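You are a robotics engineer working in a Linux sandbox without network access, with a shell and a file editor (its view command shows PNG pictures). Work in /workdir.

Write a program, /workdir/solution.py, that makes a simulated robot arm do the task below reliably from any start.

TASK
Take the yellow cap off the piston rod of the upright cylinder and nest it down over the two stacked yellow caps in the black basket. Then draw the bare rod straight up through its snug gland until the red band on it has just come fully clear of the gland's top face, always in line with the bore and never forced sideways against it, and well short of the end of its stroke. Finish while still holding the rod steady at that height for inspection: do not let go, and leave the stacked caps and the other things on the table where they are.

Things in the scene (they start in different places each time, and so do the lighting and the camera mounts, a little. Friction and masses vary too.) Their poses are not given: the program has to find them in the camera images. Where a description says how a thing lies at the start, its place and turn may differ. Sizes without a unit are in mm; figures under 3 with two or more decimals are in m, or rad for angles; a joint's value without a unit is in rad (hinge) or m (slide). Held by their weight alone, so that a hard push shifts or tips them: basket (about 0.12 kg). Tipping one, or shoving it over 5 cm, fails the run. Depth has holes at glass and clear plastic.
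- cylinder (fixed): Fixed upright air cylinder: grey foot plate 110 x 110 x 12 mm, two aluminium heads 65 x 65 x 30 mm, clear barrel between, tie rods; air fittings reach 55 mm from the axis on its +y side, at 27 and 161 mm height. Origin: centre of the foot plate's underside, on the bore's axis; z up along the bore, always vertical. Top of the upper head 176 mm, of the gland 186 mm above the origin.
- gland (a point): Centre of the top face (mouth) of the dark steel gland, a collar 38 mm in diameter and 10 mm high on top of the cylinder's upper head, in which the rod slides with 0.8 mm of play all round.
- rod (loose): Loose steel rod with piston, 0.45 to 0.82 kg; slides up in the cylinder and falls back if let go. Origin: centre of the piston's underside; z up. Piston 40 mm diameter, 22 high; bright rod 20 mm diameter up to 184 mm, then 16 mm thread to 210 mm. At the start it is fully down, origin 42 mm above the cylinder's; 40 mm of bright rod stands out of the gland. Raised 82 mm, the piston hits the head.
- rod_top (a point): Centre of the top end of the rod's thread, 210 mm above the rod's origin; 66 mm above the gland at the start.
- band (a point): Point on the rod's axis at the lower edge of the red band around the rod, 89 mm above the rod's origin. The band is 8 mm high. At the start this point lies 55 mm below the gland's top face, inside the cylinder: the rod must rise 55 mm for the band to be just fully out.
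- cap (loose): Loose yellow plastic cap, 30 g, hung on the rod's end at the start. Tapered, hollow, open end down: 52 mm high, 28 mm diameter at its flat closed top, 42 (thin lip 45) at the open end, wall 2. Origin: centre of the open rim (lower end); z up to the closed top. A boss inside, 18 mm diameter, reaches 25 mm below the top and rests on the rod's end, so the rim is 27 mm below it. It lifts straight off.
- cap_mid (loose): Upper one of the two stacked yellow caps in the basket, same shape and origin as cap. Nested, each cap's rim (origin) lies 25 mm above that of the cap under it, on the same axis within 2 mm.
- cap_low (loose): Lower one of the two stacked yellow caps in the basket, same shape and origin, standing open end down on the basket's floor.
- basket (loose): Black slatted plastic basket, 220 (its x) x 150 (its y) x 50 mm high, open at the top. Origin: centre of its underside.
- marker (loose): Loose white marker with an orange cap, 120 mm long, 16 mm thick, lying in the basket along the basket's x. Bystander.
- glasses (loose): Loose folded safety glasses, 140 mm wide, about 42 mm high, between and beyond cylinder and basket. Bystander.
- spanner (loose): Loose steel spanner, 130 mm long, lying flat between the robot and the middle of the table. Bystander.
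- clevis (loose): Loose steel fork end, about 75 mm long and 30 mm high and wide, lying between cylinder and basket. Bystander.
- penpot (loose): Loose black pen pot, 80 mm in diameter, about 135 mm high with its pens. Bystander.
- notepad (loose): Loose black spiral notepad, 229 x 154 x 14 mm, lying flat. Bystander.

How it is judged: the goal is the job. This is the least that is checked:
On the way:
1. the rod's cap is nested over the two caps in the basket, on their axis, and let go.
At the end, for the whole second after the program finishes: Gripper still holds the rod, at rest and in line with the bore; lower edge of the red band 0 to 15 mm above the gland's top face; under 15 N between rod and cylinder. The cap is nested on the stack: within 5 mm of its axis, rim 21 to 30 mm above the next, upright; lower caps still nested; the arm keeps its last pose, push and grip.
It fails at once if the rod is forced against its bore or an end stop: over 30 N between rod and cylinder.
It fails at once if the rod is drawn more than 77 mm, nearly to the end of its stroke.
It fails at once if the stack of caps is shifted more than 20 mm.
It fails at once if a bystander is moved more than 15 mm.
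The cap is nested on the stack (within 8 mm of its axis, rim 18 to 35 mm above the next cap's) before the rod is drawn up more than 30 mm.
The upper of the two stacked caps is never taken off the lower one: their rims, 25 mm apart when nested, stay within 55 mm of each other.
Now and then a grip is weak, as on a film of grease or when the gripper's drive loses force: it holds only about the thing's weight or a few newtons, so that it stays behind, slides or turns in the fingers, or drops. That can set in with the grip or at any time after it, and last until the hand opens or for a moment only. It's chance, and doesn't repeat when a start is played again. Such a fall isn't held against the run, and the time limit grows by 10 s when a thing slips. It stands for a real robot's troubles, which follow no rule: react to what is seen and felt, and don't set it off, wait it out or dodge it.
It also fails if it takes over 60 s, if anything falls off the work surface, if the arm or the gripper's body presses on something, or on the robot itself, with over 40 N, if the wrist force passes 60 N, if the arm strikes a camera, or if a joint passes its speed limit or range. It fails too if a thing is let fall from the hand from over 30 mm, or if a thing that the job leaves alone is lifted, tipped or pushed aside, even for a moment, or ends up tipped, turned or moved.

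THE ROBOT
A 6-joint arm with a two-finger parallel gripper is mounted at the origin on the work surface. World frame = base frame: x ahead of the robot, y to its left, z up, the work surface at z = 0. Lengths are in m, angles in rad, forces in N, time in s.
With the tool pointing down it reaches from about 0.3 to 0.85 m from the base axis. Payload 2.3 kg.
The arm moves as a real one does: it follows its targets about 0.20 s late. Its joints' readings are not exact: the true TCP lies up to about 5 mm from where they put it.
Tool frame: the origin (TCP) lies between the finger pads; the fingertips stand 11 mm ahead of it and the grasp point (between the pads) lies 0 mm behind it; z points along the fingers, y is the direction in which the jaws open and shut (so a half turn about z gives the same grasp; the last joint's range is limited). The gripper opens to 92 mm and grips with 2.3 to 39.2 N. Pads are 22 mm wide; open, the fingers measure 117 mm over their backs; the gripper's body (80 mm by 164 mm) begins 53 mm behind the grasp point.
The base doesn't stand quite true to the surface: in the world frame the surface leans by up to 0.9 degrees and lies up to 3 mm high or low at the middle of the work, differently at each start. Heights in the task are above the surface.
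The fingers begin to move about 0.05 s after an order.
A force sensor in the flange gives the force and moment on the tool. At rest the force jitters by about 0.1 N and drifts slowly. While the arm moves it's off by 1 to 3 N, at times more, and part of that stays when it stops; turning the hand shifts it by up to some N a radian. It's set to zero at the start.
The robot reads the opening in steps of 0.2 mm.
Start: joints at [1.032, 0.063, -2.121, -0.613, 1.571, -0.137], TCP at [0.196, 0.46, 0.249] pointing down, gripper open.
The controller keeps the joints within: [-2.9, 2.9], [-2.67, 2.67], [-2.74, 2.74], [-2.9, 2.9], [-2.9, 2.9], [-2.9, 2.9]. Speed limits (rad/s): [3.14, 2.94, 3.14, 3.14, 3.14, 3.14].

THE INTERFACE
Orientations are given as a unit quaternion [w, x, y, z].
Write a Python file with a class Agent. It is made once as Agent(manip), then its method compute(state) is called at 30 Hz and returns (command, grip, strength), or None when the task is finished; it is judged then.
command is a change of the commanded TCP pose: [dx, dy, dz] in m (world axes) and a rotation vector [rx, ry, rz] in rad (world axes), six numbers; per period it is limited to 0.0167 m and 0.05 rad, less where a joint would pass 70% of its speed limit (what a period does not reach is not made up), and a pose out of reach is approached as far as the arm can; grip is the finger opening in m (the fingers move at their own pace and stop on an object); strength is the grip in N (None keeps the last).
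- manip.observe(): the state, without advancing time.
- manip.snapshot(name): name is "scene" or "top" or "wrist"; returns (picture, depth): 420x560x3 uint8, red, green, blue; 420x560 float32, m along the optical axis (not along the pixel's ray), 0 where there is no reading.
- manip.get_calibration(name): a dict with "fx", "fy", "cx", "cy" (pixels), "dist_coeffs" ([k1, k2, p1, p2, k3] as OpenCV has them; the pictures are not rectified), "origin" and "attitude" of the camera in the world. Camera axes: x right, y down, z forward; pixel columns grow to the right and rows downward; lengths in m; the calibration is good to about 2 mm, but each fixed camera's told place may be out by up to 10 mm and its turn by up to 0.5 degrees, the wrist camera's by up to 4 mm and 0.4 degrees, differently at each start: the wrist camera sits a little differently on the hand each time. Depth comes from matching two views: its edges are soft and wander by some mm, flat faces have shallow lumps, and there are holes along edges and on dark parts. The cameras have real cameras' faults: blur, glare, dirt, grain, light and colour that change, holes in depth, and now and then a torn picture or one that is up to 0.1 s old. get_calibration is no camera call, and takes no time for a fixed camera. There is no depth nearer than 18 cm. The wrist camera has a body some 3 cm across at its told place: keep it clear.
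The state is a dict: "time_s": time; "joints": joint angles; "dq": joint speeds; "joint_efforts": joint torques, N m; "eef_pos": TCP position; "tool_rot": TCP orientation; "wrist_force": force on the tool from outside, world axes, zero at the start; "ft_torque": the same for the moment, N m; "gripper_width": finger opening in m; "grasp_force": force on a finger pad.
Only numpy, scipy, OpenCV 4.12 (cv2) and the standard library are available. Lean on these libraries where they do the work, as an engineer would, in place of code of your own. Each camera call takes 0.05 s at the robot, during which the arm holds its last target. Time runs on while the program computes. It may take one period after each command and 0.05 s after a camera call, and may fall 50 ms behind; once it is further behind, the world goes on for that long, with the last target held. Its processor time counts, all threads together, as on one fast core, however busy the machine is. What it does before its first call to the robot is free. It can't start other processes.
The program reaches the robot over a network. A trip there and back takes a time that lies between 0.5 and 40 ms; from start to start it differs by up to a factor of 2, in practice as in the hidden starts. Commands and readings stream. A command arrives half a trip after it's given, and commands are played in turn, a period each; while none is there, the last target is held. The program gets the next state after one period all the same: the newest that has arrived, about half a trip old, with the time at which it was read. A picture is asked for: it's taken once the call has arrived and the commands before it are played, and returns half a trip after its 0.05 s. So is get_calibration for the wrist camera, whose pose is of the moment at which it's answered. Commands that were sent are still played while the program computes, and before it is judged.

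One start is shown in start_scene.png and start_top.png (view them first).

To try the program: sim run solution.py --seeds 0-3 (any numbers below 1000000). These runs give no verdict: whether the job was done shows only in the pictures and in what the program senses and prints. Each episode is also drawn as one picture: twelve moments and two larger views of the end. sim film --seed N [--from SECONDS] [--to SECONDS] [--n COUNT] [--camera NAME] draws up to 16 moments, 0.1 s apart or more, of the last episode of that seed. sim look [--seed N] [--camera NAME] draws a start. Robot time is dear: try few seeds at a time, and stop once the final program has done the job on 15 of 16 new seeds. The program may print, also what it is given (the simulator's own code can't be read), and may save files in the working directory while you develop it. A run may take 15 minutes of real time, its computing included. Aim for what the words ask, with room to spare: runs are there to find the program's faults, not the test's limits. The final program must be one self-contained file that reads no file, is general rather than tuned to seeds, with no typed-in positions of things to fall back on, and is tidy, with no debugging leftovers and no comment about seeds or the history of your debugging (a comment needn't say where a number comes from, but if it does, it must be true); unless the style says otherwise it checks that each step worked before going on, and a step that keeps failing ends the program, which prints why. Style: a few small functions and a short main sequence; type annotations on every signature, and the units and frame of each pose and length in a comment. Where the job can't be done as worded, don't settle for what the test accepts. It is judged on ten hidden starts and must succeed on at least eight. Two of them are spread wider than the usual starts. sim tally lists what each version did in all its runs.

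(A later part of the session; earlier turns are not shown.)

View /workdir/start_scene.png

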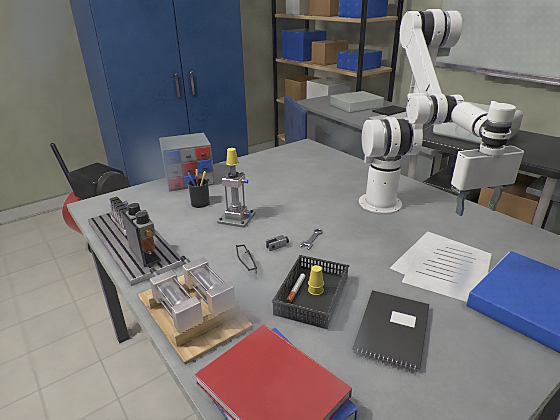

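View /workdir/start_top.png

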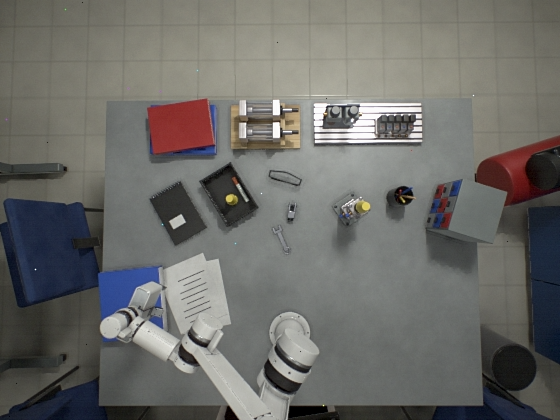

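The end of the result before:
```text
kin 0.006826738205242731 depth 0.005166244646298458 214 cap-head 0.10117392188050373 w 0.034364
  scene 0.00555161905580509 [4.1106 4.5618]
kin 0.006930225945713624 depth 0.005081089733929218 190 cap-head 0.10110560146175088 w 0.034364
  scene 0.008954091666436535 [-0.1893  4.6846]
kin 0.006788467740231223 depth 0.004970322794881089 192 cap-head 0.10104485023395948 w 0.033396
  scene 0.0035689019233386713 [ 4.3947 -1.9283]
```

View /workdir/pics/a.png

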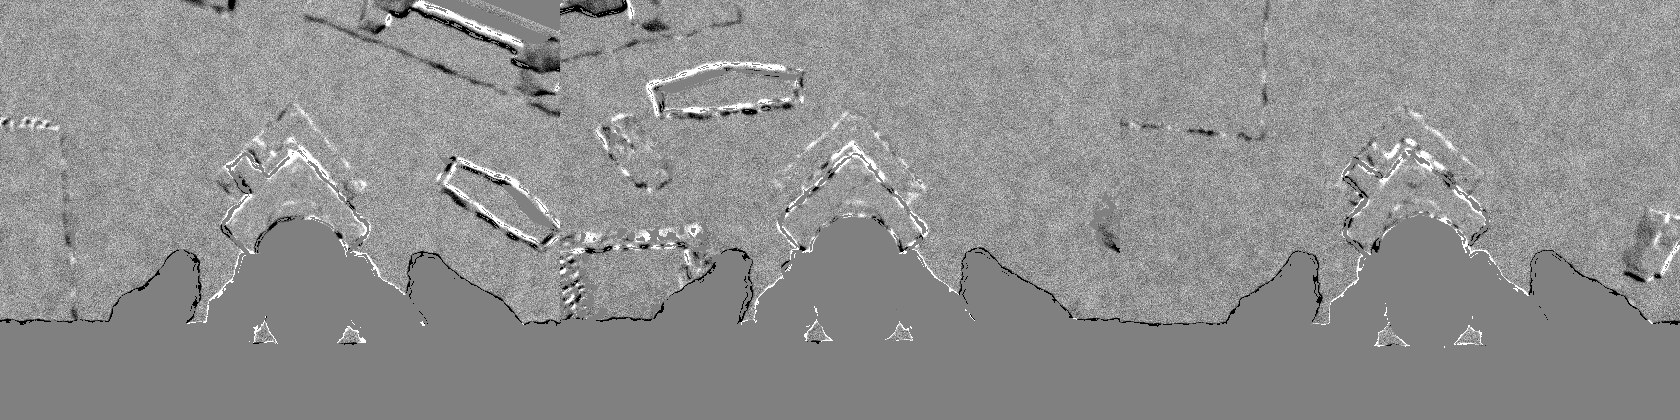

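```bash
cd /workdir; cat > solution.py <<'E'
"""Nest the rod's cap on the stack in the basket, then draw the rod until its red band is clear.

Units are m, rad, N and s. Points, directions and rotations are in the world (base) frame
unless a comment says otherwise; a rotation takes tool axes to world axes.
"""
from collections.abc import Generator
from typing import Any, NamedTuple

import cv2
import numpy as np
from scipy.ndimage import gaussian_filter, maximum_filter
from scipy.spatial.transform import Rotation

Array = np.ndarray
Steps = Generator[Array, None, Any]  # yields one change of the TCP pose per control period

RATE = 30  # control periods per second
Z = np.array([0.0, 0.0, 1.0])

# Heights above the work surface, m.
CAP_TOP, ROD_TOP, GLAND_TOP, HEAD_TOP, STACK_TOP = 0.277, 0.252, 0.186, 0.176, 0.080
ROD_GRASP = 0.212  # TCP on the bright part of the seated rod
TRAVEL = 0.330  # TCP height at which the fingers and a held cap clear everything

# Lengths, m.
CAP_RADIUS, THREAD_RADIUS = 0.014, 0.008  # of the flat ends
CAP_GRASP = 0.020  # TCP below the cap's closed top
NEST_PITCH = 0.025  # from one nested cap to the next
STANDOFF = 0.070  # TCP above a thing being looked at; keeps it within depth range
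BAND_DEPTH, BAND_HEIGHT = 0.055, 0.008  # lower edge below the gland at the start; width
CLEARANCE = 0.007  # wanted height of the band's lower edge above the gland
CAP_OPENING, ROD_OPENING = 0.064, 0.040  # between the pads, before a grasp

# Grip strengths, N.
CAP_GRIP, FEEL_GRIP, ROD_GRIP = 15.0, 5.0, 39.0


class StepFailed(Exception):
    """A step could not be made to work; the message says why."""


class View(NamedTuple):
    """The pixels of one picture that have a depth reading."""
    colours: Array  # N x 3 RGB, balanced so that the work surface is grey
    points: Array  # N x 3, m, world frame


# ---------------------------------------------------------------- geometry and perception

def pointing_down(place: Array, turn: float = 0.0, up: Array = Z) -> Rotation:
    """Tool rotation along -up, its x axis `turn` rad from the bearing of `place` (m, world)."""
    level = Rotation.from_euler("xz", [np.pi, np.arctan2(place[1], place[0]) + turn])
    return Rotation.from_rotvec(np.cross(Z, up)) * level


def spread(points: Array, centre: Array) -> Array:
    """Horizontal distance (m) of points from a centre (m, world)."""
    return np.linalg.norm(points[..., :2] - centre[:2], axis=-1)


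def pixel_rays(calibration: dict[str, Any], shape: tuple[int, int]) -> Array:
    """Each pixel's ray in the camera frame, scaled to a depth of 1."""
    c = calibration
    matrix = np.array([[c["fx"], 0, c["cx"]], [0, c["fy"], c["cy"]], [0, 0, 1]])
    pixels = np.dstack(np.indices(shape, np.float32)[::-1]).reshape(-1, 1, 2)
    rays = cv2.undistortPoints(pixels, matrix, np.asarray(c["dist_coeffs"]))
    return cv2.convertPointsToHomogeneous(rays).reshape(*shape, 3)


def yellowness(colours: Array) -> Array:
    """Above 0.1 on the caps; near or below 0 on grey, wood, brass and orange."""
    red, green, blue = colours.T
    return (np.minimum(red, green) - blue - 1.5 * abs(red - green)) / (red + 15)


def yellow_spots(views: list[View], top: float) -> list[Array]:
    """Likeliest places (m, world) of a compact yellow thing whose top is `top` m high."""
    cell = 0.01  # m
    edges = np.arange(-0.9, 0.9, cell)
    votes = np.zeros((len(edges) - 1,) * 2)
    for colours, points in views:
        keep = (abs(points[:, 2] - top + 0.025) < 0.04) & (points[:, 0] > 0)
        keep &= abs(spread(points, np.zeros(2)) - 0.575) < 0.275  # within the arm's reach
        weights = np.clip(yellowness(colours[keep]) - 0.1, 0, 0.2)
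        votes += np.histogram2d(*points[keep, :2].T, bins=(edges, edges), weights=weights)[0]
    score = gaussian_filter(votes, 1.5) - gaussian_filter(votes, 5)
    peaks = np.argwhere((score == maximum_filter(score, 7)) & (score > 0.01))
    peaks = sorted(peaks, key=lambda peak: -score[tuple(peak)])
    return [np.append(edges[peak] + cell / 2, top) for peak in peaks[:3]]


def round_top(view: View, near: Array, radius: float) -> Array | None:
    """Centre (m, world) of the highest face around `near`, if it is a disc of `radius` m."""
    points = view.points[abs(view.points[:, 2] - near[2]) < 0.045]
    points = points[spread(points, near) < 0.05]
    if len(points) < 200:
        return None
    face = points[abs(points[:, 2] - np.sort(points[:, 2])[-100]) < 0.003]
    face = face[spread(face, np.median(face, axis=0)) < 1.6 * radius]
    if len(face) < 100:
        return None
    outline = cv2.moments(cv2.convexHull(face[:, :2].astype(np.float32)))
    if not 0.55 < outline["m00"] / (np.pi * radius**2) < 1.45:
        return None
    return np.array([outline["m10"] / outline["m00"], outline["m01"] / outline["m00"],
                     np.median(face[:, 2])])


def surface_normal(view: View) -> Array:
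    """Upward normal (world) of the work surface, by a plane fit that sheds what lies on it."""
    points = view.points[abs(view.points[:, 2]) < 0.025][::20]
    terms = np.column_stack([points[:, :2], np.ones(len(points))])
    misfit = abs(points[:, 2] - np.percentile(points[:, 2], 35))
    for _ in range(8):
        keep = misfit < 2 * np.median(misfit)
        plane = np.linalg.lstsq(terms[keep], points[keep, 2], rcond=None)[0]
        misfit = abs(terms @ plane - points[:, 2])
    return np.array([-plane[0], -plane[1], 1.0])


def mount_error(first: Array, second: Array, rotations: list[Rotation]) -> Array:
    """Sideways error (tool frame) that explains two readings of one vector at two hand turns."""
    change = (rotations[0].as_matrix() - rotations[1].as_matrix())[:2, :2]
    return np.append(np.linalg.solve(change, (first - second)[:2]), 0.0)


def band_clearance(view: View, gland: Array) -> float | None:
    """Height (m) of the red band's lower edge above the gland (m, world), if the band shows."""
    distance, height = spread(view.points, gland), view.points[:, 2] - gland[2]
    on_head = (abs(distance - 0.027) < 0.004) & (abs(height + GLAND_TOP - HEAD_TOP) < 0.008)
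    on_rod = (distance < 0.018) & (abs(height) < 0.04)
    if on_head.sum() < 50 or on_rod.sum() < 200:
        return None
    red, green, _ = view.colours[on_rod].T
    redness = (red - green) / (red + 15)
    plain, peak = np.percentile(redness, [50, 98])
    if peak - plain < 0.15:
        return None
    middle = np.median(height[on_rod][redness > (plain + peak) / 2]) - np.median(height[on_head])
    return float(middle - (GLAND_TOP - HEAD_TOP) - BAND_HEIGHT / 2)


def consensus(readings: list[Any]) -> Any:
    """Median of the readings that are not None; None unless they are the majority."""
    good = [reading for reading in readings if reading is not None]
    return np.median(good, axis=0) if 2 * len(good) > len(readings) else None


# ---------------------------------------------------------------- the robot

class Robot:
    """Commanded pose and grip, latest readings, cameras and elementary motions."""

    def __init__(self, manip: Any) -> None:
        self.manip = manip
        self.state = manip.observe()
        self.pos, self.rot = self.measured_pose()  # commanded TCP pose: m, world
        self.opening, self.strength = CAP_OPENING, CAP_GRIP  # m, N
        self.camera_error = np.zeros(3)  # of points from the wrist camera: m, tool frame
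        self.up = Z  # normal of the work surface, which is the bore's direction: world
        self.rays: dict[str, Array] = {}

    def measured_pose(self) -> tuple[Array, Rotation]:
        """TCP position (m, world) and rotation according to the joints."""
        return (np.array(self.state["eef_pos"]),
                Rotation.from_quat(self.state["tool_rot"], scalar_first=True))

    def view(self, camera: str = "wrist") -> View:
        """Take a picture and turn it into coloured points."""
        picture, depth = self.manip.snapshot(camera)
        calibration = self.manip.get_calibration(camera)
        if camera not in self.rays:
            self.rays[camera] = pixel_rays(calibration, depth.shape)
        seen = depth > 0
        attitude = Rotation.from_quat(calibration["attitude"], scalar_first=True).as_matrix()
        points = (self.rays[camera] * depth[..., None])[seen] @ attitude.T + calibration["origin"]
        if camera == "wrist":
            points -= self.rot.apply(self.camera_error)
        colours = cv2.GaussianBlur(picture, (3, 3), 0)[seen].astype(np.float32)
        surface = colours[(abs(points[:, 2]) < 0.025) & (colours[:, 0] < 245)][::20] + 1
        if len(surface) > 100:
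            colours /= np.median(surface / surface[:, 1:2], axis=0)
        return View(colours, points)

    def locate(self, near: Array, radius: float = CAP_RADIUS) -> Array | None:
        """Centre (m, world) of a round top face around `near`, from three wrist pictures."""
        return consensus([round_top(self.view(), near, radius) for _ in range(3)])

    def step(self, pos: Array, rot: Rotation) -> Steps:
        """Command the TCP pose (m, world) for one period."""
        command = np.concatenate([pos - self.pos, (rot * self.rot.inv()).as_rotvec()])
        self.pos, self.rot = pos, rot
        yield command

    def wait(self, seconds: float) -> Steps:
        for _ in range(round(seconds * RATE)):
            yield np.zeros(6)

    def move(self, pos: Array, rot: Rotation | None = None, speed: float = 0.38) -> Steps:
        """Move the TCP straight to `pos` (m, world), easing in and out of `speed` m/s."""
        start, start_rot = self.pos, self.rot
        turn = np.zeros(3) if rot is None else (rot * start_rot.inv()).as_rotvec()
        seconds = max(np.linalg.norm(pos - start) / speed, np.linalg.norm(turn) / 1.3, 0.2)
        count = int(np.ceil(seconds * np.pi / 2 * RATE))
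        for share in (1 - np.cos(np.linspace(0, np.pi, count + 1)[1:])) / 2:
            yield from self.step(start + share * (pos - start),
                                 Rotation.from_rotvec(share * turn) * start_rot)

    def travel(self, pos: Array, rot: Rotation) -> Steps:
        """Go up, across and down to the TCP pose (m, world), and come to rest there."""
        for _ in range(3):
            if spread(self.pos, pos) > 0.04:
                height = max(TRAVEL, pos[2])
                if self.pos[2] < TRAVEL - 0.01:
                    yield from self.move(np.append(self.pos[:2], height))
                yield from self.move(np.append(pos[:2], height), rot)
            if np.linalg.norm(self.pos - pos) > 0.001 or not self.rot.approx_equal(rot, 0.001):
                yield from self.move(pos, rot)
            yield from self.wait(0.45)
            reached, turned = self.measured_pose()
            if np.linalg.norm(reached - pos) < 0.006 and turned.approx_equal(rot, 0.03):
                return
            self.pos, self.rot = reached, turned  # the controller cut some commands short
        raise StepFailed(f"the arm cannot reach {pos.round(3)}")

    def touch_down(self, depth: float, free_force: float) -> Steps:
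        """Creep down by up to `depth` m until the upward force exceeds `free_force` N clearly."""
        stride = 0.008 / RATE  # m per period
        for _ in range(round(depth / stride)):
            yield from self.step(self.pos - stride * self.up, self.rot)
            if self.state["wrist_force"][2] > free_force + 2.5:
                lag = self.state["eef_pos"][2] - self.pos[2]
                yield from self.step(self.pos + lag * self.up, self.rot)
                break
        yield from self.wait(0.25)

    def grip(self, opening: float, strength: float) -> Steps:
        """Order an opening (m) and a strength (N), and wait until the fingers stand still."""
        self.opening, self.strength = opening, strength
        yield from self.wait(0.2)
        for _ in range(15):
            before = self.state["gripper_width"]
            yield from self.wait(0.1)
            if abs(self.state["gripper_width"] - before) < 0.0005:
                return

    def comply(self, rise: float, seconds: float, free_moment: Array) -> Steps:
        """Rise by `rise` m along the bore, giving way sideways until the moment is `free_moment`.

        The moment (N m, world axes) shows a side force at the fingers with far less drift than
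        the force reading does. Stops early if the rod's bright part leaves the pads.
        """
        shares = (1 - np.cos(np.linspace(0, np.pi, round(seconds * RATE) + 1))) / 2
        for share in np.diff(shares):
            if self.state["gripper_width"] < 0.0175:
                return
            give = 6e-5 * np.cross(self.up, self.state["ft_torque"] - free_moment)  # m
            yield from self.step(self.pos + share * rise * self.up + give.clip(-2e-4, 2e-4), self.rot)


# ---------------------------------------------------------------- the steps of the job

def find_top(robot: Robot, spots: list[Array], name: str, turn: float = 0.0) -> Steps:
    """Look at likely spots (m, world) in turn; return the centre of the first cap top seen."""
    for spot in spots:
        yield from robot.travel(spot + STANDOFF * Z, pointing_down(spot, turn))
        for _ in range(2):
            top = robot.locate(spot)
            if top is not None:
                return top
    raise StepFailed(f"cannot find {name}")


def calibrate(robot: Robot, cap: Array) -> Steps:
    """See cap and surface again with the hand turned, to learn how the wrist camera sits.

    Returns the corrected centre (m, world) of the cap's top.
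    """
    rotations, normal = [robot.rot, pointing_down(cap)], surface_normal(robot.view())
    yield from robot.travel(cap + STANDOFF * Z, rotations[1])
    cap_again, normal_again = robot.locate(cap), surface_normal(robot.view())
    if cap_again is None:
        cap_again = yield from find_top(robot, [cap + 0.01 * Z], "the cap a second time")
    up = normal_again - robot.rot.apply(mount_error(normal, normal_again, rotations))
    robot.up = up / np.linalg.norm(up)
    robot.camera_error = mount_error(cap, cap_again, rotations)
    return cap_again - robot.rot.apply(robot.camera_error)


def holds_cap(robot: Robot) -> bool:
    return 0.026 < robot.state["gripper_width"] < 0.047


def carry_cap(robot: Robot, cap: Array, stack: Array) -> Steps:
    """Move the cap from its top at `cap` onto the stack's top at `stack` (m, world)."""
    yield from robot.move(cap + 0.02 * robot.up, pointing_down(cap, up=robot.up))
    yield from robot.move(cap - CAP_GRASP * robot.up, speed=0.15)
    yield from robot.wait(0.3)
    yield from robot.grip(0.0, CAP_GRIP)
    width = robot.state["gripper_width"]
    yield from robot.move(robot.pos + 0.07 * robot.up, speed=0.2)
    seat = stack + (NEST_PITCH - CAP_GRASP) * robot.up
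    if holds_cap(robot):
        yield from robot.travel(seat + 0.05 * robot.up, pointing_down(stack, up=robot.up))
    if holds_cap(robot):
        slid = max(width - robot.state["gripper_width"], 0) / 0.27
        free_force = robot.state["wrist_force"][2]
        yield from robot.move(seat + (slid + 0.004) * robot.up, speed=0.1)
        yield from robot.touch_down(0.006, free_force)
    yield from robot.grip(CAP_OPENING, CAP_GRIP)


def nest_cap(robot: Robot, cap: Array, stack: Array) -> Steps:
    yield from carry_cap(robot, cap, stack)
    goal = stack + NEST_PITCH * robot.up
    yield from robot.travel(goal + STANDOFF * Z, pointing_down(stack))
    top = robot.locate(goal)
    if top is None or np.linalg.norm(top - goal) > 0.005:
        raise StepFailed("the cap is not nested")


def grasp_rod(robot: Robot, grasp: Array) -> Steps:
    """Grip the rod at `grasp` (m, world), centring by feel; return the readings from before."""
    robot.opening = ROD_OPENING
    # Arriving from below takes up the joints' friction, which would jerk the rod sideways.
    yield from robot.move(grasp - 0.005 * robot.up, speed=0.15)
    yield from robot.move(grasp, speed=0.012)
    yield from robot.wait(0.6)
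    free = robot.state
    yield from robot.grip(0.0, FEEL_GRIP)
    for _ in range(10):
        yield from robot.comply(0.0, 0.2, free["ft_torque"])
        if np.linalg.norm(robot.state["ft_torque"] - free["ft_torque"]) < 0.25:
            break
    for robot.strength in np.linspace(FEEL_GRIP, ROD_GRIP, 5)[1:]:
        yield from robot.comply(0.0, 0.1, free["ft_torque"])
    return free


def raise_rod(robot: Robot, gland: Array, free_moment: Array) -> Steps:
    """Draw the gripped rod; return the band's steady clearance (m), or None if the rod slips."""
    yield from robot.comply(BAND_DEPTH + CLEARANCE, 3.5, free_moment)
    previous, topped_up = np.inf, False
    for _ in range(5):
        yield from robot.comply(0.0, 0.4, free_moment)
        seen = consensus([band_clearance(robot.view(), gland) for _ in range(5)])
        if seen is None or robot.state["grasp_force"] < 0.7 * ROD_GRIP:
            return None
        if seen < CLEARANCE - 0.004 and not topped_up:
            topped_up = True
            yield from robot.comply(0.004, 0.8, free_moment)
        elif abs(seen - CLEARANCE) < 0.005 and abs(seen - previous) < 0.001:
            return seen
        previous = seen
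    return None


def draw_rod(robot: Robot, rod_top: Array) -> Steps:
    """Draw the rod, whose seated top is near `rod_top` (m, world); grip anew after a slip."""
    yield from robot.travel(rod_top + STANDOFF * robot.up, pointing_down(rod_top, up=robot.up))
    seen = robot.locate(rod_top, THREAD_RADIUS)
    if seen is not None:
        rod_top = (rod_top + seen) / 2
    gland = rod_top - (ROD_TOP - GLAND_TOP) * robot.up
    grasp = rod_top - (ROD_TOP - ROD_GRASP) * robot.up
    for _ in range(4):
        free = yield from grasp_rod(robot, grasp)
        clearance = yield from raise_rod(robot, gland, free["ft_torque"])
        if clearance is not None:
            return clearance
        print("The rod slipped: setting it down to grip it anew.")
        if robot.state["gripper_width"] > THREAD_RADIUS:
            yield from robot.touch_down(robot.pos[2] - grasp[2], free["wrist_force"][2])
        yield from robot.grip(ROD_OPENING, ROD_GRIP)
    raise StepFailed("the rod keeps slipping, or its band cannot be seen")


def job(robot: Robot) -> Steps:
    """The main sequence. `stack` and `cap` are centres of top faces (m, world)."""
    views = [robot.view(camera) for camera in ("scene", "top") * 2]
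    stack = yield from find_top(robot, yellow_spots(views, STACK_TOP), "the stack of caps")
    cap = yield from find_top(robot, yellow_spots(views, CAP_TOP), "the rod's cap", np.pi / 2)
    cap = yield from calibrate(robot, cap)
    yield from nest_cap(robot, cap, stack)
    clearance = yield from draw_rod(robot, cap - (CAP_TOP - ROD_TOP) * robot.up)
    print(f"Done: cap nested, rod held with its band {1000 * clearance:.1f} mm above the gland.")


class Agent:
    def __init__(self, manip: Any) -> None:
        self.robot = Robot(manip)
        self.steps = job(self.robot)

    def compute(self, state: dict[str, Any]) -> tuple[Array, float, float] | None:
        """Next change of the TCP pose (m, rad, world axes), opening (m) and strength (N)."""
        self.robot.state = state
        try:
            command = next(self.steps, None)
        except StepFailed as reason:
            print(f"Stopped: {reason}.")
            return None
        return None if command is None else (command, self.robot.opening, self.robot.strength)
E
cat > devtail.py <<'E'

# ---- development wrapper
import pickle
np.set_printoptions(precision=1,suppress=True,linewidth=200)
LOG=[];SHOTS=[];TAG=['']
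class _M:
    def __init__(s,m): s.m=m
    def observe(s): return s.m.observe()
    def snapshot(s,n): s.last=s.m.snapshot(n); return s.last
    def get_calibration(s,n):
        c=s.m.get_calibration(n); SHOTS.append((TAG[-1],n,s.last[0],s.last[1],c,LOG[-1][2])); return c
def _fmt(r): return r*1000 if isinstance(r,np.ndarray) else round(r*1000,1) if isinstance(r,float) else r if r is None or isinstance(r,(bool,np.bool_)) else ''
def _wrap(f):
    def g(*a,**k):
        TAG.append(f.__name__); i=len(LOG)-1
        r=yield from f(*a,**k)
        TAG.pop(); T=np.array([l[2]['ft_torque'] for l in LOG[i:]]); F=np.array([l[2]['wrist_force'][2] for l in LOG[i:]])
        print('%.1f'%LOG[-1][2]['time_s'],f.__name__,_fmt(r),'Mmax %.2f Mend %.2f Fz %.1f..%.1f'%(np.linalg.norm(T,axis=1).max(),np.linalg.norm(T[-1]),F.min(),F.max()) if f.__name__ in('carry_cap','grasp_rod','raise_rod','touch_down') else '', (a[0].camera_error*1000,a[0].up[:2]*1000) if f.__name__=='calibrate' else '')
        return r
    return g
for _n in ['calibrate','carry_cap','grasp_rod','raise_rod','find_stray_cap','pick_cap']:
    if _n in globals(): globals()[_n]=_wrap(globals()[_n])
Robot.touch_down=_wrap(Robot.touch_down)
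_c=consensus
def consensus(r):
    x=_c(r); print('    %.1f'%LOG[-1][2]['time_s'],_fmt(x),[_fmt(a) for a in r] if len(r)==5 else sum(a is None for a in r)); return x
_A=Agent
class Agent(_A):
    def __init__(s,m): s.m=m; super().__init__(_M(m))
    def compute(s,st):
        LOG.append((TAG[-1],s.robot.pos.copy(),st))
        try: r=super().compute(st)
        except Exception:
            import traceback; print(traceback.format_exc()); r=None
        if r is not None and 'inject' in globals(): r=inject(s,st,r)
        if r is None:
            n='d/r_%d.pkl'%int(s.m.get_calibration('top')['origin'][0]*1e6); print(n); pickle.dump((LOG,SHOTS),open(n,'wb'))
        return r
E
cat solution.py devtail.py > dev.py; time sim run dev.py --seeds 3-6
```

```text
seed 3: stopped at 35.93 s: the program stopped with an error, or used up its computing time (35.93 s, 0.27 s of it while the program computed)
  peaks (forces smoothed over 0.04 s; joint_speed as a share of its limit): {'wrist_N': 7.37, 'joint_speed': 0.4}
  printed:
    Traceback (most recent call last):
      File "/workdir/dev.py", line 439, in compute
        n='d/r_%d.pkl'%int(s.m.get_calibration('top')['origin'][0]*1e6); print(n); pickle.dump((LOG,SHOTS),open(n,'wb'))
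                                                                                   ~~~~~~~~~~~^^^^^^^^^^^^^^^^^^^^^^^^^^
    OSError: [Errno 27] File too large
        3.9 [570.7 256.7  82.8] 0
        7.9 [ 514.9 -287.8  276.5] 0
        10.9 [ 514.7 -290.3  276.3] 0
    10.9 calibrate [ 513.6 -288.9  276.3]  (array([1.6, 0.6, 0. ]), array([-15.2,   4.6]))
    18.8 touch_down None Mmax 0.38 Mend 0.16 Fz -1.7..6.6 
    19.4 carry_cap None Mmax 0.38 Mend 0.03 Fz -3.4..6.6 
        20.2 [570.7 256.6 109.1] 0
        24.3 [ 513.5 -288.5  251.1] 0
    28.2 grasp_rod  Mmax 0.31 Mend 0.04 Fz -2.4..0.6 
        32.1 7.2 [7.6, 7.4, 7.2, 6.6, 6.8]
        33.2 6.0 [6.0, 5.5, 5.0, 7.2, 7.0]
        34.2 7.2 [5.4, 8.4, 7.2, 6.8, 7.7]
        35.3 7.3 [8.6, 5.7, 7.8, 6.8, 7.3]
    35.3 raise_rod 7.3 Mmax 0.15 Mend 0.05 Fz -7.9..-1.9 
    Done: cap nested, rod held with its band 7.3 mm above the gland.
    d/r_443369.pkl
seed 4: ran (20.18 s, 0.11 s of it while the program computed)
  peaks (forces smoothed over 0.04 s; joint_speed as a share of its limit): {'wrist_N': 2.46, 'joint_speed': 0.41}
  printed:
        5.0 [ 553.8 -178.6   81.5] 0
        9.4 [621.1 261.7 276.5] 0
        12.2 [623.3 259.1 276.5] 0
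    12.2 calibrate [620.9 259.3 276.5]  (array([2.1, 1.1, 0. ]), array([1.8, 7.9]))
    15.6 carry_cap None Mmax 0.17 Mend 0.07 Fz -1.2..3.6 
        18.5 [ 551.7 -177.3   81.6] 0
    Stopped: the cap is not nested.
    d/r_449305.pkl
seed 5: ran (33.3 s, 0.21 s of it while the program computed)
  peaks (forces smoothed over 0.04 s; joint_speed as a share of its limit): {'wrist_N': 8.19, 'joint_speed': 0.45}
  printed:
        3.5 [522.9 308.   82.7] 0
        7.1 [ 465.3 -114.2  273.6] 0
        10.0 [ 466.3 -120.2  273.6] 0
    10.0 calibrate [ 462.8 -117.7  273.6]  (array([4. , 1.6, 0. ]), array([-1.9, -4.5]))
    17.4 touch_down None Mmax 0.32 Mend 0.03 Fz -0.8..8.6 
    18.0 carry_cap None Mmax 0.33 Mend 0.13 Fz -2.7..8.6 
        18.8 [522.9 307.6 108.9] 0
        22.4 [ 462.4 -117.7  248.5] 0
    26.3 grasp_rod  Mmax 0.40 Mend 0.30 Fz -1.3..1.7 
        30.2 7.2 [7.8, 7.2, 6.7, 6.3, 7.3]
        31.3 7.6 [7.2, 8.2, 6.4, 8.4, 7.6]
    31.3 raise_rod 7.6 Mmax 0.70 Mend 0.24 Fz -8.7..-0.2 
    Done: cap nested, rod held with its band 7.6 mm above the gland.
    d/r_448111.pkl
seed 6: ran (34.69 s, 0.23 s of it while the program computed)
  peaks (forces smoothed over 0.04 s; joint_speed as a share of its limit): {'wrist_N': 7.9, 'joint_speed': 0.4}
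  printed:
        5.0 [ 481.6 -219.6   87.7] 0
        9.5 [467.2 129.6 285.3] 0
        12.4 [467.  126.1 285.2] 0
    12.4 calibrate [465.3 127.9 285.2]  (array([1.1, 2.2, 0. ]), array([4.9, 2.9]))
    19.4 touch_down None Mmax 0.28 Mend 0.25 Fz -0.4..8.9 
    20.0 carry_cap None Mmax 0.31 Mend 0.27 Fz -2.3..8.9 
        20.9 [ 482.9 -219.9  113.8] 0
        23.8 [464.3 128.  260.4] 0
    27.7 grasp_rod  Mmax 0.18 Mend 0.16 Fz -0.6..1.5 
        31.6 4.3 [3.5, 4.3, 4.4, 2.0, 5.6]
        32.7 4.2 [3.3, 5.3, 3.6, 4.5, 4.2]
    32.7 raise_rod 4.2 Mmax 0.27 Mend 0.10 Fz -7.6..0.1 
    Done: cap nested, rod held with its band 4.2 mm above the gland.
    d/r_487282.pkl
seed 3 drawn, picture: /workdir/pics/film_11_3.png
seed 4 drawn, picture: /workdir/pics/film_11_4.png
seed 5 drawn, picture: /workdir/pics/film_11_5.png
seed 6 drawn, picture: /workdir/pics/film_11_6.png
4 run

real	1m13.445s
user	0m0.028s
sys	0m0.009s
```

```bash
cd /workdir; ls -la d; cat > tr.py <<'E'
import pickle,sys,numpy as np
np.set_printoptions(precision=2,suppress=True,linewidth=200)
log,shots=pickle.load(open(sys.argv[1],'rb'))
for t,p,st in log[::int(sys.argv[4])]:
    if float(sys.argv[2])<st['time_s']<float(sys.argv[3]): print(t,round(st['time_s'],2),p*1000,(st['eef_pos']-p)*1000,st['wrist_force'],st['ft_torque'],round(st['gripper_width']*1000,1),round(st['grasp_force'],1))
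E
python3 tr.py d/r_449305.pkl 13.6 15.5 2; sim film --seed 4 --from 13.8 --to 16 --n 8 --camera wrist
```

View /workdir/pics/film_11_4.png

```text
total 298628
drwxr-xr-x 2 agent agent     4096 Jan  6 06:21 .
drwxr-xr-x 4 agent agent     4096 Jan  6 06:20 ..
-rw-r--r-- 1 agent agent  4941078 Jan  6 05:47 p_443369.pkl
-rw-r--r-- 1 agent agent  4941078 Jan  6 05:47 p_447132.pkl
-rw-r--r-- 1 agent agent  4941078 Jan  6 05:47 p_452186.pkl
-rw-r--r-- 1 agent agent  4941078 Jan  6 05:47 p_458510.pkl
-rw-r--r-- 1 agent agent 28653587 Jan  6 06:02 q_447132.pkl
-rw-r--r-- 1 agent agent 28569507 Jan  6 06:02 q_452186.pkl
-rw-r--r-- 1 agent agent 28661516 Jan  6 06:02 q_458510.pkl
-rw-r--r-- 1 agent agent 67108864 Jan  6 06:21 r_443369.pkl
-rw-r--r-- 1 agent agent 51527236 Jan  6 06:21 r_448111.pkl
-rw-r--r-- 1 agent agent 29930849 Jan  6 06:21 r_449305.pkl
-rw-r--r-- 1 agent agent 51551017 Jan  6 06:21 r_487282.pkl
carry_cap 13.63 [620.89 259.17 256.52] [-0.33  1.08  1.72] [0.07 3.68 0.12] [ 0.1  -0.01 -0.02] 63.9 0.0
carry_cap 13.7 [620.89 259.17 256.52] [0.19 1.06 1.74] [-0.05  3.64  0.19] [ 0.09 -0.01 -0.02] 63.9 0.0
carry_cap 13.77 [620.89 259.17 256.52] [0.65 1.   2.11] [-0.12  3.   -0.01] [ 0.09 -0.01 -0.01] 63.9 0.0
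carry_cap 13.83 [620.89 259.17 256.52] [0.74 0.84 2.06] [0.5  3.19 0.23] [ 0.09 -0.02 -0.02] 61.2 0.0
carry_cap 13.9 [620.89 259.17 256.52] [0.59 0.71 1.77] [0.3  3.35 0.05] [ 0.09 -0.01 -0.01] 54.0 0.0
carry_cap 13.97 [620.89 259.17 256.52] [0.43 0.56 1.39] [0.49 3.21 0.1 ] [ 0.09 -0.02 -0.02] 45.5 0.0
carry_cap 14.03 [620.89 259.17 256.52] [0.38 0.49 1.3 ] [0.47 2.91 0.43] [ 0.09 -0.01 -0.02] 37.0 0.1
carry_cap 14.1 [620.89 259.17 256.52] [0.34 0.43 1.22] [0.44 3.05 0.26] [ 0.09 -0.02 -0.01] 34.8 14.9
carry_cap 14.17 [620.89 259.17 256.52] [0.34 0.46 1.23] [0.69 3.08 0.75] [ 0.1  -0.02 -0.01] 34.8 14.9
carry_cap 14.23 [620.89 259.18 257.12] [0.41 0.46 0.64] [0.19 3.25 3.59] [ 0.1   0.03 -0.01] 34.8 15.1
carry_cap 14.3 [620.9  259.21 261.77] [ 0.56  0.47 -3.89] [0.11 2.99 2.04] [ 0.08  0.05 -0.  ] 35.1 8.0
carry_cap 14.37 [620.92 259.28 270.43] [  0.53   0.43 -12.52] [0.25 2.96 2.42] [ 0.08  0.05 -0.01] 35.1 7.7
carry_cap 14.43 [620.94 259.37 281.95] [ -0.06   0.11 -24.01] [1.25 2.77 1.36] [ 0.11 -0.1  -0.01] 35.1 7.7
carry_cap 14.5 [620.96 259.47 294.75] [ -1.01  -0.23 -34.33] [0.24 2.22 1.56] [ 0.04 -0.05 -0.02] 34.4 7.7
carry_cap 14.57 [620.98 259.57 307.12] [ -0.92  -0.33 -39.22] [0.02 1.83 1.6 ] [-0.   -0.03 -0.02] 32.4 7.7
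carry_cap 14.63 [621.   259.65 317.39] [ -0.27  -0.2  -38.35] [0.17 3.17 1.5 ] [ 0.07 -0.03 -0.02] 29.5 7.7
carry_cap 14.7 [621.02 259.71 324.16] [  0.31  -0.07 -32.63] [-1.49  3.01 -0.7 ] [ 0.08  0.02 -0.01] 25.9 1.1
carry_cap 14.77 [621.02 259.73 326.52] [  0.71   0.05 -22.9 ] [ 0.59  1.9  -0.05] [ 0.08 -0.   -0.01] 9.0 0.0
carry_cap 14.83 [621.02 259.73 326.52] [  1.15   0.16 -12.44] [-0.23  2.49  0.56] [ 0.09  0.01 -0.02] 2.2 0.0
carry_cap 14.9 [621.02 259.73 326.52] [ 1.47  0.28 -4.98] [ 0.71  2.89 -0.64] [ 0.07 -0.01 -0.02] 4.4 0.0
carry_cap 14.97 [621.02 259.73 326.52] [ 1.3   0.23 -1.46] [ 0.4   2.16 -0.25] [ 0.05 -0.03 -0.  ] 11.6 0.0
carry_cap 15.03 [621.02 259.73 326.52] [ 0.7   0.03 -1.07] [ 0.34  2.06 -0.39] [ 0.06 -0.02 -0.01] 20.1 0.0
carry_cap 15.1 [621.02 259.73 326.52] [ 0.14 -0.15 -1.52] [ 0.28  1.88 -0.43] [ 0.06 -0.02 -0.01] 28.6 0.0
carry_cap 15.17 [621.02 259.73 326.52] [-0.08 -0.19 -1.64] [ 0.49  1.83 -0.38] [ 0.05 -0.02 -0.01] 37.3 0.0
carry_cap 15.23 [621.02 259.73 326.52] [ 0.05 -0.17 -1.26] [ 0.62  1.97 -0.28] [ 0.06 -0.03 -0.01] 46.0 0.0
carry_cap 15.3 [621.02 259.73 326.52] [ 0.24 -0.11 -0.85] [ 0.74  2.51 -0.84] [ 0.07 -0.03 -0.01] 54.7 0.0
carry_cap 15.37 [621.02 259.73 326.52] [ 0.33 -0.09 -0.53] [0.6  2.07 0.01] [ 0.06 -0.02 -0.01] 61.5 0.0
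carry_cap 15.43 [621.02 259.73 326.52] [ 0.35 -0.07 -0.2 ] [0.08 2.36 0.13] [ 0.06 -0.01 -0.01] 63.4 0.0
picture: /workdir/pics/part_0_4.png
```

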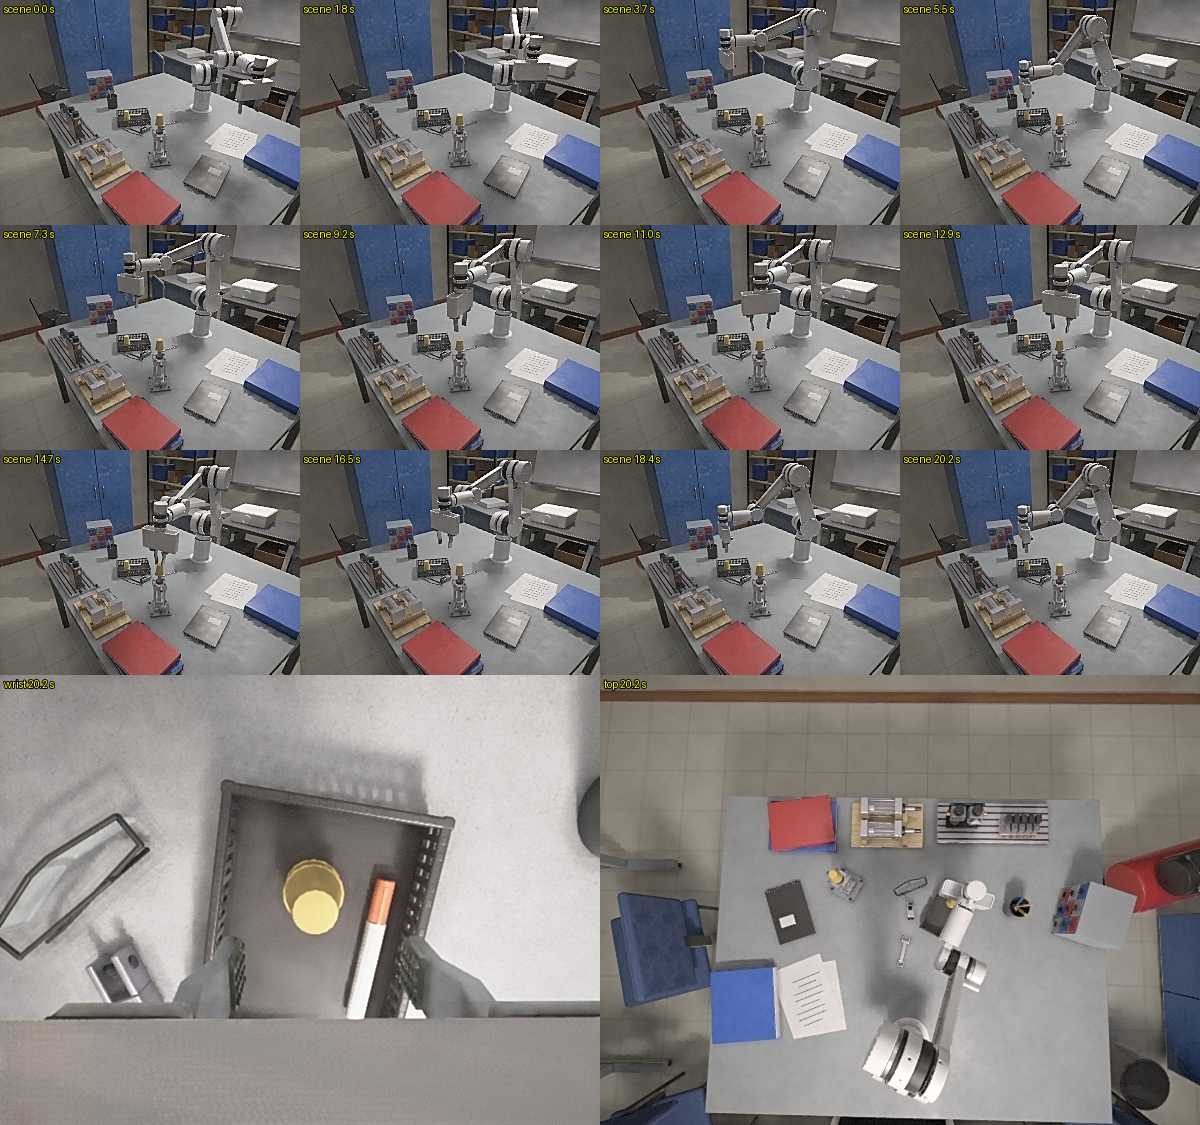

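```bash
cd /workdir; rm d/r_443369.pkl; cat > ed.py <<'E'
s=open('solution.py').read()
def rep(a,b):
    global s
    assert s.count(a)==1,a
    s=s.replace(a,b)
def between(a,b,new):
    global s
    i=s.index(a);j=s.index(b,i);s=s[:i]+new+s[j:]
rep("from scipy.spatial.t","from scipy.optimize import least_squares\nfrom scipy.spatial.t")
rep("CAP_GRASP = 0.020","CAP_HEIGHT, CAP_TAPER = 0.052, 7 / 52  # the taper is radius gained per length\nCAP_GRASP = 0.020")
rep('''39.0

''','''39.0

# Room the hand needs, as boxes (lowest corner, highest corner): m, tool frame.
HAND_BOXES = np.array([
    [[-0.014, 0.026, -0.053], [0.014, 0.049, 0.014]],  # finger
    [[-0.014, -0.049, -0.053], [0.014, -0.026, 0.014]],  # finger
    [[-0.045, -0.088, -0.140], [0.045, 0.088, -0.048]],  # body
    [[-0.055, -0.055, -0.300], [0.088, 0.055, -0.118]],  # wrist and camera
])

''')
rep('''m, world frame

''','''m, world frame


class Cap(NamedTuple):
    top: Array  # centre of the closed end: m, world frame
    axis: Array  # unit vector from the open end to the closed end, world frame


class Pose(NamedTuple):
    pos: Array  # TCP: m, world frame
    rot: Rotation

''')
rep('''def surface_normal(''','''def cap_misfit(guess: Array, points: Array) -> Array:
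    """Distances (m) of points from the skin of a cap; `guess` is its top (m, world) and axis."""
    axis, offsets = guess[3:] / np.linalg.norm(guess[3:]), points - guess[:3]
    below, radius = -offsets @ axis, np.linalg.norm(np.cross(offsets, axis), axis=1)
    on_wall = below.clip(0, CAP_HEIGHT)
    return np.minimum(np.hypot(below - on_wall, radius - CAP_RADIUS - CAP_TAPER * on_wall),
                      np.hypot(below, np.maximum(radius - CAP_RADIUS, 0)))


def fit_cap(points: Array) -> Cap | None:
    """The cap, standing or lying, that explains the points (m, world), if there is one."""
    if len(points) < 300:
        return None
    points, middle = points[::len(points) // 300], points.mean(axis=0) - 0.01 * Z
    axes = [Z, -Z] + [np.array([np.cos(a), np.sin(a), 0]) for a in np.arange(6) * np.pi / 3]
    fits = [least_squares(cap_misfit, np.append(middle + CAP_HEIGHT / 2 * axis, CAP_HEIGHT * axis),
                          args=(points,), loss="soft_l1", f_scale=0.001, max_nfev=30)
            for axis in axes]
    best = min(fits, key=lambda fit: fit.cost)
    if np.median(best.fun) > 0.0015:
        return None
    return Cap(best.x[:3], best.x[3:] / np.linalg.norm(best.x[3:]))


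def surface_normal(''')
rep('''# ---------------------------------------------------------------- the robot
''','''# ---------------------------------------------------------------- grasp planning

def spun(pose: Pose, cap: Cap) -> list[Pose]:
    """The TCP pose turned in steps about the cap's axis."""
    turns = Rotation.from_rotvec(np.outer(np.arange(24) * np.pi / 12, cap.axis))
    return [Pose(cap.top + turn.apply(pose.pos - cap.top), turn * pose.rot) for turn in turns]


def cap_grasps(cap: Cap) -> list[Pose]:
    """TCP poses that grip the cap so that it can afterwards be held upright over the stack."""
    pos, tipped = cap.top - CAP_GRASP * cap.axis, Rotation.align_vectors(cap.axis, Z)[0]
    if tipped.magnitude() < 0.7:
        return spun(Pose(pos, tipped * pointing_down(cap.top)), cap)
    # A lying cap is taken slantwise from its closed end, a little high to spare the fingertips.
    hinge = tipped.as_rotvec() / tipped.magnitude()
    return [Pose(pos + 0.005 * Z, Rotation.from_rotvec(lean * hinge) * pointing_down(cap.axis, turn))
            for lean in (0.5, 0.65, 0.8) for turn in (0, np.pi) if tipped.magnitude() - lean < 1.2]


def has_room(pose: Pose, obstacles: Array) -> bool:
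    """Whether the hand can come straight down to `pose` among obstacle points (m, world)."""
    for lift in np.arange(0, 0.25, 0.025):
        local = pose.rot.inv().apply(obstacles - pose.pos - lift * Z)[:, None]
        if ((local > HAND_BOXES[:, 0]) & (local < HAND_BOXES[:, 1])).all(axis=2).sum() > 3:
            return False
    return True


def easiest(poses: list[Pose], obstacles: Array, purpose: str) -> Pose:
    """The pose with room among the obstacles (m, world) that asks least of the wrist joints."""
    def outward(pose: Pose) -> Array:
        """Direction away from the base, tool frame."""
        return (pose.rot.inv() * pointing_down(pose.pos)).apply([1.0, 0.0, 0.0])

    for pose in sorted(poses, key=lambda pose: 2 * abs(outward(pose)[2]) - outward(pose)[0]):
        if outward(pose)[0] > -0.2 and has_room(pose, obstacles):
            return pose
    raise StepFailed(f"there is no safe way to {purpose}")


# ---------------------------------------------------------------- the robot
''')
rep('''-> tuple[Array, Rotation]:
        """TCP position (m, world) and rotation according to the joints."""
        return (np.array(self.state["eef_pos"]),
                Rot''','''-> Pose:
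        """TCP pose according to the joints."""
        return Pose(np.array(self.state["eef_pos"]),
                    Rot''')
rep('''    def view(self''','''    def holds(self, least_width: float) -> bool:
        """Whether the pads press as ordered on something at least `least_width` m thick."""
        return (self.state["gripper_width"] > least_width
                and self.state["grasp_force"] > 0.7 * self.strength)

    def view(self''')
rep('''from three wrist pictures."""
        return consensus([round_top(self.view(), near, radius) for _ in range(3)])
''','''from several wrist pictures."""
        for _ in range(2):
            top = consensus([round_top(self.view(), near, radius) for _ in range(3)])
            if top is not None:
                return top
        return None
''')
rep('''Stops early if the rod's bright part leaves the pads.''','''A rise ends early if the grip on the rod fails.''')
rep('''if self.state["gripper_width"] < 0.0175:''','''if rise and not self.holds(ROD_HELD):''')
rep('''before a grasp
''','''before a grasp
CAP_HELD, ROD_HELD = 0.026, 0.0175  # between the pads, at the least, while holding
''')
rep('''        for _ in range(2):
            top = robot.locate(spot)
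            if top is not None:
                return top
''','''        top = robot.locate(spot)
        if top is not None:
            return top
''')
between("def calibrate","def grasp_rod",'''def calibrate(robot: Robot, top: Array) -> Steps:
    """See cap and surface again with the hand turned, to learn how the wrist camera sits.

    Returns `top`, the centre (m, world) of the cap's top face, corrected.
    """
    first_rot, normal = robot.rot, surface_normal(robot.view())
    top_again = yield from find_top(robot, [top], "the rod's cap a second time")
    rotations, normal_again = [first_rot, robot.rot], surface_normal(robot.view())
    up = normal_again - robot.rot.apply(mount_error(normal, normal_again, rotations))
    if np.linalg.norm(up[:2]) < 0.03:  # rad; a steeper result can only be a bad fit
        robot.up = up / np.linalg.norm(up)
    robot.camera_error = mount_error(top, top_again, rotations)
    return top_again - robot.rot.apply(robot.camera_error)


def pick_cap(robot: Robot, grasp: Pose) -> Steps:
    """Grip the cap and lift it clear; return the grip's width (m), or None if it stays behind."""
    yield from robot.travel(grasp.pos + 0.045 * robot.up, grasp.rot)
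    yield from robot.move(grasp.pos, speed=0.12)
    yield from robot.wait(0.2)
    yield from robot.grip(0.0, CAP_GRIP)
    width = robot.state["gripper_width"]
    if width > CAP_HELD:
        yield from robot.move(robot.pos + 0.07 * robot.up, speed=0.15)
        yield from robot.wait(0.2)
    return width if robot.state["gripper_width"] > CAP_HELD else None


def place_cap(robot: Robot, seat: Pose, width: float) -> Steps:
    """Lower the cap, gripped `width` m wide, until it rests on the stack at about `seat`."""
    yield from robot.travel(seat.pos + 0.06 * robot.up, seat.rot)
    if robot.state["gripper_width"] > CAP_HELD:
        slid = max(width - robot.state["gripper_width"], 0) / (2 * CAP_TAPER)  # m, downward
        free_force = robot.state["wrist_force"][2]
        yield from robot.move(seat.pos + (slid + 0.035) * robot.up, speed=0.1)
        if not (yield from robot.touch_down(0.031, free_force, speed=0.03)):
            yield from robot.touch_down(slid + 0.008, free_force)


def find_fallen_cap(robot: Robot, last_seen: Array, stack: Array) -> Steps:
    """Search from `last_seen` to `stack` (m, world); return the cap and obstacle points."""
    middle = np.append((last_seen + stack)[:2] / 2, TRAVEL + 0.04)
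    yield from robot.travel(middle, pointing_down(middle))
    overview = robot.view()
    for spot in yellow_spots([overview, robot.view("scene"), robot.view("top")], CAP_HEIGHT, stack):
        yield from robot.travel(np.append(spot[:2], TRAVEL), pointing_down(spot))
        colours, points = robot.view()
        cap = fit_cap(points[(yellowness(colours) > 0.1) & (spread(points, spot) < 0.045)
                             & (spread(points, stack) > 0.026)])
        if cap is not None:
            points = np.vstack([points, overview.points])[::7]
            raised = (points - stack) @ robot.up + STACK_TOP > 0.008
            return cap, points[raised & (cap_misfit(np.concatenate(cap), points) > 0.008)]
    raise StepFailed("cannot find the cap after it fell")


def nest_cap(robot: Robot, cap: Cap, stack: Array) -> Steps:
    """Nest the cap on the stack's top at `stack` (m, world); fetch it again if it slips."""
    obstacles = np.empty((0, 3))  # m, world
    for _ in range(4):
        goal = Cap(stack + NEST_PITCH * robot.up, robot.up)
        grasp = easiest(cap_grasps(cap), obstacles, "grip the cap")
        righting = Rotation.align_vectors(goal.axis, cap.axis)[0]
        seat = Pose(goal.top + righting.apply(grasp.pos - cap.top), righting * grasp.rot)
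        seat = easiest(spun(seat, goal), obstacles, "put the cap on the stack")
        width = yield from pick_cap(robot, grasp)
        if width is not None:
            yield from place_cap(robot, seat, width)
        yield from robot.grip(CAP_OPENING, CAP_GRIP)

        expected = cap.top if width is None else goal.top
        yield from robot.travel(expected + STANDOFF * Z, robot.rot)
        top = robot.locate(expected)
        if top is not None and np.linalg.norm(top - goal.top) < 0.006:
            return
        print("The cap slipped or did not seat: fetching it again.")
        if top is not None and np.linalg.norm(top - stack) > 0.02:
            cap = Cap(top, robot.up)
        else:
            cap, obstacles = yield from find_fallen_cap(robot, cap.top, stack)
    raise StepFailed("the cap keeps slipping or will not seat on the stack")


''')
rep('''top: float) -> list[Array]:
    """Likeliest places (m, world) of a compact yellow thing whose top is `top` m high."""''','''top: float, known: Array | None = None) -> list[Array]:
    """Likeliest places (m, world), other than `known`, of a cap whose top is `top` m high."""''')
rep('''        weights = np.clip''','''        if known is not None:
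            keep &= spread(points, known) > 0.035
        weights = np.clip''')
between("    previous, topped_up","def draw_rod",'''    previous, topped_up = np.inf, False
    for _ in range(5):
        if not robot.holds(ROD_HELD):
            break
        yield from robot.comply(0.0, 0.3, free_moment)
        seen = consensus([band_clearance(robot.view(), gland) for _ in range(5)])
        yield from robot.comply(0.0, 0.1, free_moment)
        if seen is None or (seen < CLEARANCE / 2 and topped_up):
            break
        unforced = np.linalg.norm(robot.state["ft_torque"] - free_moment) < 0.6  # N m
        if seen < CLEARANCE / 2:
            topped_up = True
            yield from robot.comply(0.004, 0.8, free_moment)
        elif abs(seen - previous) < 0.002 and unforced and robot.holds(ROD_HELD):
            return seen
        previous = seen
    return None


''')
rep('''    yield from nest_cap(robot, cap, stack)
''','''    stack = stack - pointing_down(stack).apply(robot.camera_error)
    yield from nest_cap(robot, Cap(cap, robot.up), stack)
''')
between("    def touch_down","    def grip",'''    def touch_down(self, depth: float, free_force: float, speed: float = 0.008) -> Steps:
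        """Go down by up to `depth` m at `speed` m/s; return whether something stopped the hand.

        `free_force` is the upward force (N) that the sensor reads without any contact.
        """
        for _ in range(round(depth / speed * RATE)):
            yield from self.step(self.pos - speed / RATE * self.up, self.rot)
            if self.state["wrist_force"][2] > free_force + 3.0:
                lag = self.state["eef_pos"][2] - self.pos[2]
                yield from self.step(self.pos + min(lag, 0.015) * self.up, self.rot)
                return True
        return False

''')
open('solution.py','w').write(s)
E
python3 ed.py
python3 - <<'E'
s=open('/workdir/devtail.py').read()
s=s.replace("pickle.dump((LOG,SHOTS)","pickle.dump((LOG,[(a,b,c,d.astype('f2') if a!='find_fallen_cap' else d,e,f) for i,(a,b,c,d,e,f) in enumerate(SHOTS) if i<2 or a=='find_fallen_cap' or f is not SHOTS[i-1][5]][:30])")
s=s.replace("'calibrate','carry_cap','grasp_rod','raise_rod','find_stray_cap'","'calibrate','place_cap','grasp_rod','raise_rod','find_fallen_cap'").replace("in('carry_cap'","in('pick_cap','place_cap'")
s=s.replace("_A=Agent","""_fc=fit_cap
def fit_cap(p):
    r=_fc(p); print('    fit',len(p),r and (r.top*1000,r.axis*100,np.median(cap_misfit(np.concatenate(r),p))*1000)); return r
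_A=Agent""")
open('/workdir/devtail.py','w').write(s)
E
cat > inj_cap.py <<'E'
_I={}
def inject(s,st,r):
    if TAG[-1]=='place_cap' and 't' not in _I: _I['t']=st['time_s']+0.4+(s.m.get_calibration('top')['origin'][0]*1e5%1)*1.8
    if 't' in _I and 0<st['time_s']-_I['t']<.3: return r[0],.06,r[2]
    return r
E
cat solution.py devtail.py inj_cap.py > devi.py; sim run devi.py --seeds 4,7,8,9
```

```text
seed 4: ran (25.97 s, 0.28 s of it while the program computed)
  peaks (forces smoothed over 0.04 s; joint_speed as a share of its limit): {'wrist_N': 2.01, 'joint_speed': 0.41}
  printed:
        5.0 [ 553.8 -178.6   81.5] 0
        9.4 [621.1 261.7 276.5] 0
        12.2 [623.3 259.1 276.5] 0
    12.2 calibrate [620.9 259.3 276.5]  (array([2.1, 1.1, 0. ]), array([1.8, 7.9]))
    15.7 pick_cap 34.8 Mmax 0.16 Mend 0.08 Fz -2.0..2.4 
    18.7 place_cap None Mmax 0.17 Mend 0.14 Fz -2.9..2.7 
        20.3 [ 552.9 -176.4   82. ] 0
    The cap slipped or did not seat: fetching it again.
        fit 1360 (array([433.8,  57.6,  14. ]), array([ 91.1, -39.5, -11.5]), np.float64(0.6774107045288409))
    24.4 find_fallen_cap   
    Stopped: there is no safe way to grip the cap.
    d/r_449305.pkl
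seed 7: ran (30.61 s, 0.23 s of it while the program computed)
  peaks (forces smoothed over 0.04 s; joint_speed as a share of its limit): {'wrist_N': 3.6, 'joint_speed': 0.4}
  printed:
        3.5 [546.2 383.9  90.1] 0
        7.8 [ 471.3 -260.8  278.1] 0
        10.8 [ 472.3 -262.3  278. ] 0
    10.8 calibrate [ 471.1 -262.1  278. ]  (array([ 1.2, -0.4,  0. ]), array([-7.1, -3.4]))
    14.3 pick_cap None Mmax 0.23 Mend 0.12 Fz -2.1..4.3 
        15.9 [ 472.  -260.4  278.1] 0
    The cap slipped or did not seat: fetching it again.
    19.3 pick_cap 33.2 Mmax 0.19 Mend 0.10 Fz -1.8..4.1 
    23.2 place_cap None Mmax 0.15 Mend 0.05 Fz -2.3..2.2 
        24.8 [545.3 384.   90.5] 0
    The cap slipped or did not seat: fetching it again.
        fit 1366 (array([598.4,  95.3,  19.1]), array([  5.4,  98.5, -16.6]), np.float64(0.6807117263051992))
    29.0 find_fallen_cap   
    Stopped: there is no safe way to grip the cap.
    d/r_422299.pkl
seed 8: ran (27.19 s, 0.31 s of it while the program computed)
  peaks (forces smoothed over 0.04 s; joint_speed as a share of its limit): {'wrist_N': 3.26, 'joint_speed': 0.4}
  printed:
        5.3 [ 626.8 -215.3   81.9] 0
        9.9 [460.9 278.5 278.2] 0
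        12.8 [461.3 278.1 278.3] 0
    12.8 calibrate [460.9 278.1 278.3]  (array([0.3, 0.2, 0. ]), array([-0.7,  4.8]))
    16.3 pick_cap 34.4 Mmax 0.13 Mend 0.04 Fz -2.2..3.4 
    19.7 place_cap None Mmax 0.09 Mend 0.06 Fz -1.7..2.4 
        21.3 [ 626.9 -214.9   82.4] 0
    The cap slipped or did not seat: fetching it again.
        fit 1499 (array([488.2, 221.2,  13.6]), array([-64.1,  75.6, -13.4]), np.float64(0.8140298994561492))
    25.6 find_fallen_cap   
    Stopped: there is no safe way to grip the cap.
    d/r_476572.pkl
seed 9: ran (23.76 s, 0.39 s of it while the program computed)
  peaks (forces smoothed over 0.04 s; joint_speed as a share of its limit): {'wrist_N': 1.95, 'joint_speed': 0.52}
  printed:
        4.1 [507.9  69.6  81.8] 0
        7.2 [ 643.6 -237.   278.5] 0
        10.1 [ 641.  -240.4  278.7] 0
    10.1 calibrate [ 640.6 -237.4  278.7]  (array([1.4, 2.7, 0. ]), array([ 8.4, 14. ]))
    13.6 pick_cap 34.4 Mmax 0.15 Mend 0.09 Fz -2.1..2.3 
    16.2 place_cap None Mmax 0.12 Mend 0.07 Fz -2.5..2.1 
        17.8 None 3
        17.8 None 3
    The cap slipped or did not seat: fetching it again.
        fit 1891 (array([468.5,  46.7,  37.3]), array([ 50.5, -75.4,  41.9]), np.float64(1.3942134552827654))
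    22.2 find_fallen_cap   
    Stopped: there is no safe way to grip the cap.
    d/r_464123.pkl
seed 4 drawn, picture: /workdir/pics/film_15_4.png
seed 7 drawn, picture: /workdir/pics/film_15_7.png
seed 8 drawn, picture: /workdir/pics/film_15_8.png
seed 9 drawn, picture: /workdir/pics/film_15_9.png
4 run
```

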